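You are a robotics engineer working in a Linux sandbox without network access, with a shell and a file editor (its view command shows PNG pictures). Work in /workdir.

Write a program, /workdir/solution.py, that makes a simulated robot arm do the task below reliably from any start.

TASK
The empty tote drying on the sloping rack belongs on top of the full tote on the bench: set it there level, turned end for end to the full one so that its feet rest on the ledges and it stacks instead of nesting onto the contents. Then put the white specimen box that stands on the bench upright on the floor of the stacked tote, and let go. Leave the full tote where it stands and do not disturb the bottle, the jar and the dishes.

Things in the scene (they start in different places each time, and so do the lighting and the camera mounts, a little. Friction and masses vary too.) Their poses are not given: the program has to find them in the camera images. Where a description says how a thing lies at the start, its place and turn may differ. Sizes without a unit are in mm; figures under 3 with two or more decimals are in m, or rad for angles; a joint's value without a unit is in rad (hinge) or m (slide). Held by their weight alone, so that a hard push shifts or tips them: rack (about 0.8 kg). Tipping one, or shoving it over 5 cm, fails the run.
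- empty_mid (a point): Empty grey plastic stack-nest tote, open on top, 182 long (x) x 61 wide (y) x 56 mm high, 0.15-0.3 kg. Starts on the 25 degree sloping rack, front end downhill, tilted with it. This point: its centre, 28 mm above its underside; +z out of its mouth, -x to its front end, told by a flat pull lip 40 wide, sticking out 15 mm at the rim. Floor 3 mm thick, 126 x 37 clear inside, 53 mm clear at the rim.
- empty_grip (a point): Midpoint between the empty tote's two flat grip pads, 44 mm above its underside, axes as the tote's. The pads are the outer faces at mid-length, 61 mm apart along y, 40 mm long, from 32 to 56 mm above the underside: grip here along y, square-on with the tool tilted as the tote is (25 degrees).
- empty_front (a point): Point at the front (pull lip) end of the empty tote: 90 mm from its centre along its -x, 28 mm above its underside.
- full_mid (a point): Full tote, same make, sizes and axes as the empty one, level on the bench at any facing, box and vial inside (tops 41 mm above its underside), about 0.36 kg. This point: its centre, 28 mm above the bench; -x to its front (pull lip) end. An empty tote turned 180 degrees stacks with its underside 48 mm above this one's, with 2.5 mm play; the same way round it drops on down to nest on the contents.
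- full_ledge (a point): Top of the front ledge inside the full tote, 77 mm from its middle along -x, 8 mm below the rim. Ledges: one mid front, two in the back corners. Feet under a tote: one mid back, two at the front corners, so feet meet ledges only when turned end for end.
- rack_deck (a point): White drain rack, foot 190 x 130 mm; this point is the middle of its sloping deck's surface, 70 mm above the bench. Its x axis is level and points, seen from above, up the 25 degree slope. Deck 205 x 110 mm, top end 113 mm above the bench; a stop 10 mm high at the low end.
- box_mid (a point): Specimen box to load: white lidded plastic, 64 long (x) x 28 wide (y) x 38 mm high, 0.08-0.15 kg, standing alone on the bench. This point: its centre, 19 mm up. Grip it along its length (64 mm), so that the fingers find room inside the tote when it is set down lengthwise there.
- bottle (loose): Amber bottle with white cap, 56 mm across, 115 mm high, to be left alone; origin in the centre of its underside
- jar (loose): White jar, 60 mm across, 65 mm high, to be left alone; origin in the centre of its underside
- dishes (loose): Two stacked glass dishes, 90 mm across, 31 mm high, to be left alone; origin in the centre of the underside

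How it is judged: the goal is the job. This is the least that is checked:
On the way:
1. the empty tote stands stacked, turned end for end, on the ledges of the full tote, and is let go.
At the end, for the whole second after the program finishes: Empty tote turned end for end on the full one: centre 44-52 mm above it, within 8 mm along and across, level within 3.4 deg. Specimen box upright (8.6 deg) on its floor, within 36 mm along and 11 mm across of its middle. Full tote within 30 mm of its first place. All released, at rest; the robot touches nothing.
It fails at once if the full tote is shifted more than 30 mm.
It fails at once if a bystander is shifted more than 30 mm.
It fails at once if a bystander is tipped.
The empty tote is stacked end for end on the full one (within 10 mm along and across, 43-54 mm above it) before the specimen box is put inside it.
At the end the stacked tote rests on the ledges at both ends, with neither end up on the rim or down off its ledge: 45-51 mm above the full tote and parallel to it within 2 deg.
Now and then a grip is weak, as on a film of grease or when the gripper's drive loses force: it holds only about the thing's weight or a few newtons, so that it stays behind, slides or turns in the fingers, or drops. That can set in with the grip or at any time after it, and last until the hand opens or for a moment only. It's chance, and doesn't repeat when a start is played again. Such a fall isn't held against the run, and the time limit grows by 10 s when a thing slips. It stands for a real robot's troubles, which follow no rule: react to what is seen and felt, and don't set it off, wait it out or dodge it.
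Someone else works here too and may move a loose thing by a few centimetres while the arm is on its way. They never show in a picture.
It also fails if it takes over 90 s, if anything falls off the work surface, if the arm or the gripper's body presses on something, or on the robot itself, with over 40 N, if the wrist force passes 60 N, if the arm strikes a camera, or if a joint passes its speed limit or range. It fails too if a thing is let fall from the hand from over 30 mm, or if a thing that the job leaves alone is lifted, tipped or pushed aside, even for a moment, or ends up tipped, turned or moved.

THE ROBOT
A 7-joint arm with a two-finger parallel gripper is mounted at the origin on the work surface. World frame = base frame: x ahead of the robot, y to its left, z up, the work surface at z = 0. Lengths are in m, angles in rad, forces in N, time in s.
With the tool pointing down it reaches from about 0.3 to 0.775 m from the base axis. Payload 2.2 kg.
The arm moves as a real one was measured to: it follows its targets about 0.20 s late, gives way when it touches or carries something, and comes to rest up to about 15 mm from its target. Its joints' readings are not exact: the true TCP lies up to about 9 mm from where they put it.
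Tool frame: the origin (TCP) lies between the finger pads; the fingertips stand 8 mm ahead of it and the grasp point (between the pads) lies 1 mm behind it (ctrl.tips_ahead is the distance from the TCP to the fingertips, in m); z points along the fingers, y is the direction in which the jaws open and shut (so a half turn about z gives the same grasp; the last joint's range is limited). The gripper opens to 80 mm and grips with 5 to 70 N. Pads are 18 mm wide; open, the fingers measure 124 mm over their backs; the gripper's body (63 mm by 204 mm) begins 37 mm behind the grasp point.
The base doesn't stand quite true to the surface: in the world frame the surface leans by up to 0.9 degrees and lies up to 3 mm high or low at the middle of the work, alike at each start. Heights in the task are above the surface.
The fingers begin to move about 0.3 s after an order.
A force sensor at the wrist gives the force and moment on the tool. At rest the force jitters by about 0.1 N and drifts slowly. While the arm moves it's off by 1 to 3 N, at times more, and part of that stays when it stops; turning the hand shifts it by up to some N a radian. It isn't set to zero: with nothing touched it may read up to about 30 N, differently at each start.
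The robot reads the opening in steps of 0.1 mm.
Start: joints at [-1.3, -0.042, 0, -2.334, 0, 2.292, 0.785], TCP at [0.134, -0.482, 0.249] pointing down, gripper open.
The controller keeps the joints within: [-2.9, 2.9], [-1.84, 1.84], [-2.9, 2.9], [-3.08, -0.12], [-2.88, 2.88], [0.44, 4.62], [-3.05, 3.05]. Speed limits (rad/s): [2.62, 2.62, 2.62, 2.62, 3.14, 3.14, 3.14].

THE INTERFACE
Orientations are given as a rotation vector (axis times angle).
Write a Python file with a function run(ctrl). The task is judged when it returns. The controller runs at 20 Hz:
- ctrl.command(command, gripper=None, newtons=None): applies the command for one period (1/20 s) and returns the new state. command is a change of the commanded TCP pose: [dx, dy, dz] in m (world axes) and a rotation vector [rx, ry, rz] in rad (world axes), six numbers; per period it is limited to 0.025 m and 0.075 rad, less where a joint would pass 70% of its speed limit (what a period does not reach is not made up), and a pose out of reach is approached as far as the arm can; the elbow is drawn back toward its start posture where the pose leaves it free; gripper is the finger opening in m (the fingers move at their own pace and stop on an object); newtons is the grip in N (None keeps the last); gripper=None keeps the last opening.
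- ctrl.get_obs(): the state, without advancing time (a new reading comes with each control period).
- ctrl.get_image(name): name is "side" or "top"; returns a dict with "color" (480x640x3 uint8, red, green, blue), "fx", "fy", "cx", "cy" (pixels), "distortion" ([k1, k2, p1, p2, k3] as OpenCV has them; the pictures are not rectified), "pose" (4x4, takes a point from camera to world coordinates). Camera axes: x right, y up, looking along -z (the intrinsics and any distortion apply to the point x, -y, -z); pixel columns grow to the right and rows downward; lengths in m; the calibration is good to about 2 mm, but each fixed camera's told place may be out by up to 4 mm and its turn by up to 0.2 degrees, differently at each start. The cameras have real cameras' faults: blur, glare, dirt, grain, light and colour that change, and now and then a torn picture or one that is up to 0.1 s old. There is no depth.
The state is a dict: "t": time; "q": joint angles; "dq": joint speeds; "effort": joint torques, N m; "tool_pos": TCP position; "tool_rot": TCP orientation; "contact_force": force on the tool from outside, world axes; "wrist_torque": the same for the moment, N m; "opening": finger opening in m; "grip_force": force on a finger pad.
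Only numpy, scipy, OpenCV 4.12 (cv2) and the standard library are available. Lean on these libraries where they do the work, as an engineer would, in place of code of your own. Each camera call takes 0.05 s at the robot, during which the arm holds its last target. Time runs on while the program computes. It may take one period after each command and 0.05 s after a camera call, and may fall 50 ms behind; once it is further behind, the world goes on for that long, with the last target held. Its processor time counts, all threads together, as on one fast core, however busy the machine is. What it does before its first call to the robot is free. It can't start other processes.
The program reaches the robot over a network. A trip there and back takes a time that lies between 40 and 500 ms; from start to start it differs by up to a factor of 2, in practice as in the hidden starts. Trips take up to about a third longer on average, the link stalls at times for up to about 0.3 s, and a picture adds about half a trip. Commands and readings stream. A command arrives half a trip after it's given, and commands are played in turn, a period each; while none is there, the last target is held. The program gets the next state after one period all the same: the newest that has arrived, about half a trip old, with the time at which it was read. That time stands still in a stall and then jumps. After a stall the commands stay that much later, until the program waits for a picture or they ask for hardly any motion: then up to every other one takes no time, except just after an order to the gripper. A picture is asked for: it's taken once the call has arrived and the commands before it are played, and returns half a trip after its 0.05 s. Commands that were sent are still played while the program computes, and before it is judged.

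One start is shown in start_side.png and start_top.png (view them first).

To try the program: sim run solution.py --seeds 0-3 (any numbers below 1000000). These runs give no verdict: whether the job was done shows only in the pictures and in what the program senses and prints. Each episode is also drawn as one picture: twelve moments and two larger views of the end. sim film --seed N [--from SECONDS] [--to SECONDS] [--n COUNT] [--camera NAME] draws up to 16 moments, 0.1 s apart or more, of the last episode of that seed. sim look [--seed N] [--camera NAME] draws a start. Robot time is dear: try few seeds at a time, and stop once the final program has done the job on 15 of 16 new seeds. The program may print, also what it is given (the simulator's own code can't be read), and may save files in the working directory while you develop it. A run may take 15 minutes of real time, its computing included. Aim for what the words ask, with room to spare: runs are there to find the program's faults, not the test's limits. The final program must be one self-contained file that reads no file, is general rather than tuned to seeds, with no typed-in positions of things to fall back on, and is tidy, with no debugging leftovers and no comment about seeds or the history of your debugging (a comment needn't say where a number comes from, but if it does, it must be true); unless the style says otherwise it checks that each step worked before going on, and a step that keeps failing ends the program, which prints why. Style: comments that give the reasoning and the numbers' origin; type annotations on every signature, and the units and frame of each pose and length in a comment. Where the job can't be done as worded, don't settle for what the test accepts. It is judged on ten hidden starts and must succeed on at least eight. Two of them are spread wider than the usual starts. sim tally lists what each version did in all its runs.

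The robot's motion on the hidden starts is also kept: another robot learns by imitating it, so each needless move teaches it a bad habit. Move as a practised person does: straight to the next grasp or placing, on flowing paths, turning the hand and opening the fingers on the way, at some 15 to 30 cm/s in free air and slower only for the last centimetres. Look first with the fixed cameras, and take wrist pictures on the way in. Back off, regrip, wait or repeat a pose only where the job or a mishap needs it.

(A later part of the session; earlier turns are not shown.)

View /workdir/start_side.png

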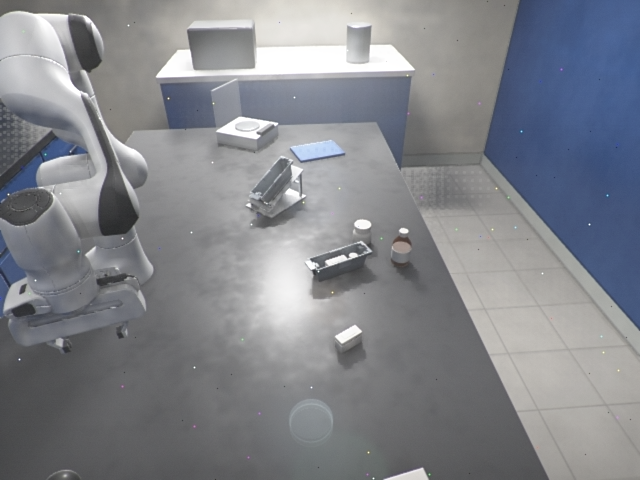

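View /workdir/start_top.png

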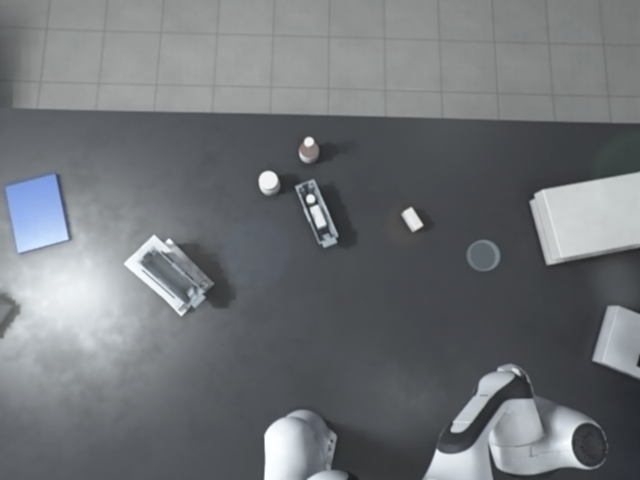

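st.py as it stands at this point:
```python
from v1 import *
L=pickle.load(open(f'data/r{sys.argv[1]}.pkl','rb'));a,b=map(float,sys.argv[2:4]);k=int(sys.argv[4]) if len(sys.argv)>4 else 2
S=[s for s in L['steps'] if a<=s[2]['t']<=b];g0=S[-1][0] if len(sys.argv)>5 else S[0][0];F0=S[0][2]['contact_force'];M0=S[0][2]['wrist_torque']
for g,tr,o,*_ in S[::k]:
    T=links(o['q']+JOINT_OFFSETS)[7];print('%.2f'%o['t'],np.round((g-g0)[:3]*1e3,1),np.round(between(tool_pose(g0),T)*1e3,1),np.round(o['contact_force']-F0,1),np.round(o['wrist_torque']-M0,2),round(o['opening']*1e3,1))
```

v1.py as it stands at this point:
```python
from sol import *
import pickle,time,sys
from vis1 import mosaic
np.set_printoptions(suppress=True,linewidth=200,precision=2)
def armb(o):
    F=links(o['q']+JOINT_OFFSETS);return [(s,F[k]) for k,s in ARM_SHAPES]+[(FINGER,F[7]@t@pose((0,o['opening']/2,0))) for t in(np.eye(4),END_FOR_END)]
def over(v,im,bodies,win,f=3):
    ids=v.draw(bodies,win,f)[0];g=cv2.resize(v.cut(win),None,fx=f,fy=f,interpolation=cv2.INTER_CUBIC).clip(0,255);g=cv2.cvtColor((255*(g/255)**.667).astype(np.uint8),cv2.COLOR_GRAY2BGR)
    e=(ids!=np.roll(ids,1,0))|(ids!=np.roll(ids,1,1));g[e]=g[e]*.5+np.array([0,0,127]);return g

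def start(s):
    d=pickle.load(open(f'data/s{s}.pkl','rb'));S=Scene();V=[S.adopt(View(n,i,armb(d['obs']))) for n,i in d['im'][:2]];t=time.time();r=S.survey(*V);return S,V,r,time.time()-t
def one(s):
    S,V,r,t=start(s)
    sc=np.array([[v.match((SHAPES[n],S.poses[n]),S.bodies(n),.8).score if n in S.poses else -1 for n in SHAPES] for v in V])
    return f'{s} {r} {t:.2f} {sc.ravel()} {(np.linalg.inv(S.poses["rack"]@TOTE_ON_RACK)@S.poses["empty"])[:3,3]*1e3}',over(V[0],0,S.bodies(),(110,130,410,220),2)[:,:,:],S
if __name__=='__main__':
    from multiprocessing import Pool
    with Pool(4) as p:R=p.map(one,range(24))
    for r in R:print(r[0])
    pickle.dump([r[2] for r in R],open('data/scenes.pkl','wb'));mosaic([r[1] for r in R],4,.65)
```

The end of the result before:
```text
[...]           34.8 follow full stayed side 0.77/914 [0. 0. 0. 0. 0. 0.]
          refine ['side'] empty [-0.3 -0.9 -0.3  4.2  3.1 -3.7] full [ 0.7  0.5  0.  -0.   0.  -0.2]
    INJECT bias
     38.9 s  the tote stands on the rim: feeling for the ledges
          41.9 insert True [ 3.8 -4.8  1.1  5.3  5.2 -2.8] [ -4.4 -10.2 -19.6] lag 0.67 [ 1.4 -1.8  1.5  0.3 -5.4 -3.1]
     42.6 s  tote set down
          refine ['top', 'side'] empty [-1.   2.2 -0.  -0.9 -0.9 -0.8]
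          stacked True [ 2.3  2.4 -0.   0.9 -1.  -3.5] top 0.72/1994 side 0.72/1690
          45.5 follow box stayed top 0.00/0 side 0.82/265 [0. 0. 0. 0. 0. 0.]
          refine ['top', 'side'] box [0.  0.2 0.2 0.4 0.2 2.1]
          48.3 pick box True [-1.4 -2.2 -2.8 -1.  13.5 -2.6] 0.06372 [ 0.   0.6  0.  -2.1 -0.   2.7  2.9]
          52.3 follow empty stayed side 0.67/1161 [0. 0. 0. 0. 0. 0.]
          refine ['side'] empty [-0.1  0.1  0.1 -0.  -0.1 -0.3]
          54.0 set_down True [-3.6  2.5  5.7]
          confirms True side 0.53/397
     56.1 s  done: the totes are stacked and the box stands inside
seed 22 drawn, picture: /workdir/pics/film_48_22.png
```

```bash
cd /workdir; export OPENBLAS_NUM_THREADS=1; python3 st.py 37 14.2 21.6 5; cat > c7.py <<'E'
from v1 import *
# contact point in the tote's frame for every press
for s in sys.argv[1:]:
    L=pickle.load(open(f'data/r{s}.pkl','rb'));S=[x for x in L['steps'] if .06<x[2]['opening']<.0615];t=np.array([x[2]['t'] for x in S]);z=np.array([x[0][2] for x in S]);F=np.array([np.r_[x[2]['contact_force'],x[2]['wrist_torque']] for x in S])
    k=20;
    while k<len(S):
        if z[k]<.11 and F[k,2]-F[k-12:k-6,2].mean()>3 and t[k]-t[k-12]<.9:
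            rest=F[k-12:k-6].mean(0);T=links(S[k][2]['q'])[7];ev=[p for c,p in L['ev'] if L['pics'][c-1][2]['t']<t[k]][-1];E=ev['full']@SEAT
            for j in (2,5,8):
                if k+j+3>len(S):continue
                w=F[k+j:k+j+3].mean(0)-rest;f,m=E[:3,:3].T@w[:3],E[:3,:3].T@w[3:];h=-.043
                print(s,'%.1f'%t[k],'z %.1f'%((links(S[k+j][2]['q']+JOINT_OFFSETS)[7][2,3]-E[2,3]-.043)*1e3),f,m,'contact',np.array([(h*f[0]-m[1])/f[2],(m[0]+h*f[1])/f[2]])*1e3,np.array([-m[1],m[0]])/f[2]*1e3)
            k+=60;print()
        k+=1
E
python3 c7.py 1 37 22 4 9 12 31 32 33
```

```text
14.23 [0. 0. 0.] [ 0.3  0.5  0.6 -0.3  3.   0.7] [0. 0. 0.] [0. 0. 0.] 60.8
14.48 [ 0.  -0.  -7.5] [ 1.5 -0.7  1.1 -2.3 -4.3 -0.2] [0.3 0.2 0.3] [-0.01 -0.   -0.  ] 60.8
14.73 [  0.   -0.  -13.6] [ 0.9 -0.9 -2.7 -2.7 -2.2 -0.4] [ 0.2 -0.7  6. ] [-0.24  0.    0.02] 60.8
14.98 [  0.   -0.  -15.5] [ 2.5 -1.6 -2.9 -4.6 -8.7 -0.4] [-0.2  0.   6.9] [-0.06  0.1  -0.  ] 60.8
15.23 [  0.   -0.  -15.5] [  3.9  -2.2  -3.2  -6.1 -13.9  -0.4] [-0.4 -0.1  7.2] [-0.09  0.02 -0.01] 60.8
15.48 [  0.   -0.  -15.5] [  4.4  -2.4  -3.3  -6.6 -15.1  -0.4] [0.  0.1 7.1] [-0.06  0.01 -0.01] 60.8
15.73 [  0.   -0.  -15.5] [  4.4  -2.4  -3.3  -6.7 -15.1  -0.4] [0.2 0.5 7. ] [-0.04  0.   -0.01] 60.8
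15.97 [  0.   -0.  -10.3] [  4.4  -2.4  -3.3  -6.9 -15.1  -0.4] [0.  0.4 6.9] [-0.   -0.   -0.01] 60.8
16.23 [  2.    1.3 -10.3] [  4.4  -2.4  -3.3  -7.1 -15.1  -0.3] [0.1 0.6 7. ] [-0.01  0.   -0.  ] 60.8
16.47 [  1.5   3.3 -10.3] [ 3.9 -1.8 -2.6 -4.  -3.3  0.1] [-1.  -0.1  4.6] [0.01 0.18 0.  ] 60.8
16.71 [ -0.6   3.9 -10.3] [ 4.8 -0.  -2.6 -5.9 -2.5 -0.1] [-0.1 -0.5  4.3] [ 0.    0.11 -0.  ] 60.8
16.95 [ -2.9   3.2 -10.3] [  4.2   0.2  -2.8  -9.  -17.4  -0.7] [ 1.  -0.5  4.1] [-0.04 -0.23 -0.02] 60.8
17.23 [ -4.5   1.2 -10.3] [  1.8   0.4  -2.9  -8.9 -18.4  -1. ] [0.4 0.  4. ] [-0.05 -0.13  0.01] 60.8
17.47 [ -4.7  -1.5 -10.3] [ -0.3  -0.3  -2.9  -8.  -18.2  -2.5] [0.7 0.2 4.1] [-0.01 -0.11  0.01] 60.8
17.73 [ -3.3  -4.1 -10.3] [ -1.4  -2.   -2.9  -7.8 -17.7  -2.9] [0.2 0.7 4. ] [ 0.07 -0.02  0.  ] 60.8
17.99 [ -0.6  -5.5 -10.3] [-1.  -4.3 -2.6 -4.6 -3.2 -2.5] [0.3 1.2 4. ] [ 0.23  0.02 -0.01] 60.8
18.23 [  2.7  -5.2 -10.3] [ 0.9 -5.6 -2.6 -4.  -0.9 -3.1] [-0.3  0.8  4.4] [ 0.21  0.07 -0.02] 60.8
18.48 [  5.4  -3.1 -10.3] [ 3.5 -6.6 -2.5 -3.8 -0.2 -4. ] [-0.9  0.3  4.3] [0.04 0.12 0.  ] 60.8
18.73 [  6.5   0.4 -10.3] [ 6.3 -6.6 -2.5 -4.  -0.  -2.2] [-0.4 -0.6  4.8] [-0.03  0.11 -0.01] 60.8
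18.98 [  5.5   4.1 -10.3] [ 8.5 -5.  -2.5 -3.9 -0.7 -0.7] [ 0.4 -0.9  3.9] [-0.12  0.01 -0.  ] 60.8
19.23 [  2.5   6.7 -10.3] [  9.   -2.4  -2.7  -8.7 -12.2  -1.5] [ 0.1 -0.5  5.1] [-0.16 -0.04 -0.01] 60.8
19.48 [ -1.6   7.3 -10.3] [  7.2   1.1  -2.8 -10.2 -16.9  -1.3] [ 0.5 -0.4  3.6] [-0.13 -0.1  -0.01] 60.8
19.73 [ -5.6   5.5 -10.3] [  4.6   2.9  -2.8 -10.  -19.   -0.8] [0.9 0.2 3.4] [-0.02 -0.25 -0.03] 60.8
19.96 [ -8.    1.6 -10.3] [  1.9   3.3  -2.9 -10.2 -20.2  -0.9] [1.3 0.  4.5] [-0.02 -0.26 -0.02] 60.8
20.20 [ -7.9  -3.1 -10.3] [ -1.9   1.8  -2.9  -9.5 -19.7  -3.5] [0.7 0.8 3.8] [ 0.08 -0.2  -0.01] 60.8
20.48 [ -5.1  -7.1 -10.3] [ -5.   -4.7  -2.9  -6.4 -17.9  -6.8] [0.9 1.1 4.6] [ 0.15 -0.11  0.02] 60.8
20.73 [ -0.4  -9.1 -10.3] [-4.4 -8.1 -2.6 -3.2 -2.9 -8.4] [0.  1.4 4.1] [ 0.23  0.04 -0.02] 60.8
20.98 [  4.8  -8.1 -10.3] [ -1.6 -11.3  -2.5  -2.6  -0.9  -8.8] [0.2 0.4 4.3] [ 0.11  0.14 -0.01] 60.8
21.23 [  8.7  -4.3 -10.3] [  2.9 -12.7  -2.5  -2.3   0.1  -9.1] [-0.7 -0.4  4.3] [-0.06  0.13 -0.01] 60.8
21.45 [ 10.  -0. -10.] [ 7.9 -9.6 -2.5 -2.4 -0.5 -1.8] [-0.6  0.3  4. ] [-0.08  0.09 -0.  ] 60.8
1 13.4 z 8.9 [-1.72  0.33  6.65] [0.17 0.28 0.03] contact [-30.35  24.02] [-41.47  26.14]
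1 13.4 z 8.9 [-1.4   0.39  6.69] [0.18 0.3  0.03] contact [-36.48  24.27] [-45.49  26.77]
1 13.4 z 8.9 [-1.48  0.53  6.7 ] [0.19 0.32 0.04] contact [-38.33  24.78] [-47.8   28.15]

1 17.6 z 1.1 [-1.36 -0.57  2.31] [-0.09 -0.06  0.19] contact [ 50.19 -27.38] [ 24.96 -38.05]
1 17.6 z -2.8 [-1.75 -0.99  1.89] [-0.13 -0.14  0.29] contact [116.23 -47.57] [ 76.45 -70.11]
1 17.6 z -2.8 [-1.67 -0.88  1.92] [-0.14 -0.14  0.29] contact [111.26 -55.22] [ 73.95 -75.01]

1 35.2 z -2.6 [-1.02  0.84  2.91] [ 0.13  0.34 -0.  ] contact [-101.47   32.07] [-116.55   44.43]
1 35.2 z -2.7 [-1.35  0.83  5.2 ] [ 0.15  0.4  -0.01] contact [-65.49  22.65] [-76.65  29.52]

37 14.7 z 8.7 [-0.17  0.48  5.27] [ 0.11  0.08 -0.01] contact [-14.54  16.93] [-15.92  20.82]
37 14.7 z 8.5 [0.07 0.35 6.58] [0.05 0.09 0.  ] contact [-13.51   4.81] [-13.07   7.12]
37 14.7 z 8.2 [-0.1   0.42  7.02] [-0.01  0.09 -0.01] contact [-12.22  -4.68] [-12.85  -2.08]

37 24.9 z 11.3 [0.42 0.83 4.57] [ 0.05  0.24 -0.03] contact [-57.29   3.73] [-53.39  11.52]
37 24.9 z 11.1 [0.52 1.19 4.83] [ 0.06  0.29 -0.03] contact [-64.19   2.45] [-59.58  13.02]
37 24.9 z 10.9 [0.41 1.16 6.07] [ 0.05  0.34 -0.02] contact [-58.65   0.23] [-55.72   8.43]

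37 31.0 z 10.2 [-0.24  0.6   5.3 ] [-0.02 -0.21  0.  ] contact [41.53 -8.  ] [39.58 -3.1 ]
37 31.0 z 9.5 [-0.5   0.6   7.31] [-0.01 -0.23  0.01] contact [33.84 -4.88] [30.89 -1.36]
37 31.0 z 9.3 [-0.36  1.05  8.26] [ 0.15 -0.11  0.03] contact [15.36 12.63] [13.48 18.07]

37 41.6 z 3.4 [-0.43  1.19  5.35] [ 0.34 -0.27  0.03] contact [53.34 53.26] [49.86 62.78]
37 41.6 z 3.1 [-0.75  1.35  6.89] [ 0.38 -0.33  0.03] contact [51.88 46.53] [47.22 54.97]
37 41.6 z 2.9 [-0.83  1.4   7.35] [ 0.35 -0.34  0.02] contact [51.56 39.59] [46.69 47.8 ]

22 37.7 z 6.7 [-0.39 -1.05  5.14] [-0.28  0.42  0.08] contact [-79.05 -46.6 ] [-82.3  -55.37]
22 37.7 z 6.2 [-0.34 -1.43  6.66] [-0.37  0.57  0.11] contact [-83.01 -46.8 ] [-85.22 -56.02]
22 37.7 z 6.1 [-0.18 -1.56  6.87] [-0.38  0.57  0.1 ] contact [-81.57 -46.1 ] [-82.71 -55.85]

22 42.0 z -1.4 [ 0.42 -1.12  6.92] [-0.44  0.41  0.11] contact [-62.13 -56.15] [-59.53 -63.14]
22 42.0 z -1.4 [ 0.68 -0.77  7.74] [-0.37  0.39  0.1 ] contact [-53.9  -43.81] [-50.14 -48.09]
22 42.0 z -1.5 [ 0.83 -0.99  8.62] [-0.41  0.4   0.11] contact [-50.8  -43.19] [-46.66 -48.12]

4 25.8 z 0.4 [-0.13  0.17  3.96] [ 0.03 -0.27  0.01] contact [70.47  6.2 ] [69.1   8.07]
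4 25.8 z 0.4 [-0.04  0.36  4.88] [ 0.09 -0.29  0.02] contact [59.12 14.29] [58.77 17.48]
4 25.8 z 0.2 [0.62 0.78 6.99] [ 0.22 -0.47  0.03] contact [62.76 27.05] [66.56 31.82]

9 16.9 z 1.0 [-0.7   0.56  3.2 ] [ 0.21  0.2  -0.01] contact [-52.51  58.39] [-61.87  65.88]
9 16.9 z 1.0 [-0.71  0.9   4.98] [ 0.3   0.21 -0.  ] contact [-36.96  51.61] [-43.09  59.37]

12 18.5 z -0.4 [-1.07 -0.24  4.02] [-0.08  0.49 -0.01] contact [-109.65  -16.15] [-121.12  -18.74]
12 18.5 z -0.4 [-0.94 -0.18  4.32] [-0.08  0.49 -0.  ] contact [-104.43  -17.15] [-113.82  -18.9 ]
12 18.5 z -0.5 [-1.01 -0.14  6.8 ] [-0.09  0.52 -0.  ] contact [-69.33 -12.94] [-75.73 -13.83]

31 18.3 z -0.1 [ 0.83 -1.34  3.89] [-0.26 -0.19 -0.  ] contact [ 39.05 -53.07] [ 48.19 -67.91]
31 18.3 z -0.2 [ 1.02 -1.42  5.61] [-0.34 -0.24 -0.  ] contact [ 35.58 -49.42] [ 43.39 -60.33]

32 17.4 z -0.8 [-0.97 -0.63  3.59] [-0.19  0.24 -0.02] contact [-54.4  -45.92] [-66.06 -53.46]
32 17.4 z -0.8 [-1.2  -0.85  4.08] [-0.21  0.25 -0.03] contact [-49.82 -43.57] [-62.45 -52.54]
32 17.4 z -0.9 [-1.51 -0.88  5.41] [-0.23  0.32 -0.02] contact [-48.  -35.9] [-59.97 -42.88]

33 16.2 z 0.4 [ 0.57 -1.19  4.35] [-0.23  0.05  0.05] contact [-18.08 -41.34] [-12.49 -53.07]
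33 16.2 z 0.4 [ 0.64 -1.52  5.78] [-0.29  0.03  0.04] contact [-10.59 -38.88] [ -5.81 -50.19]
```

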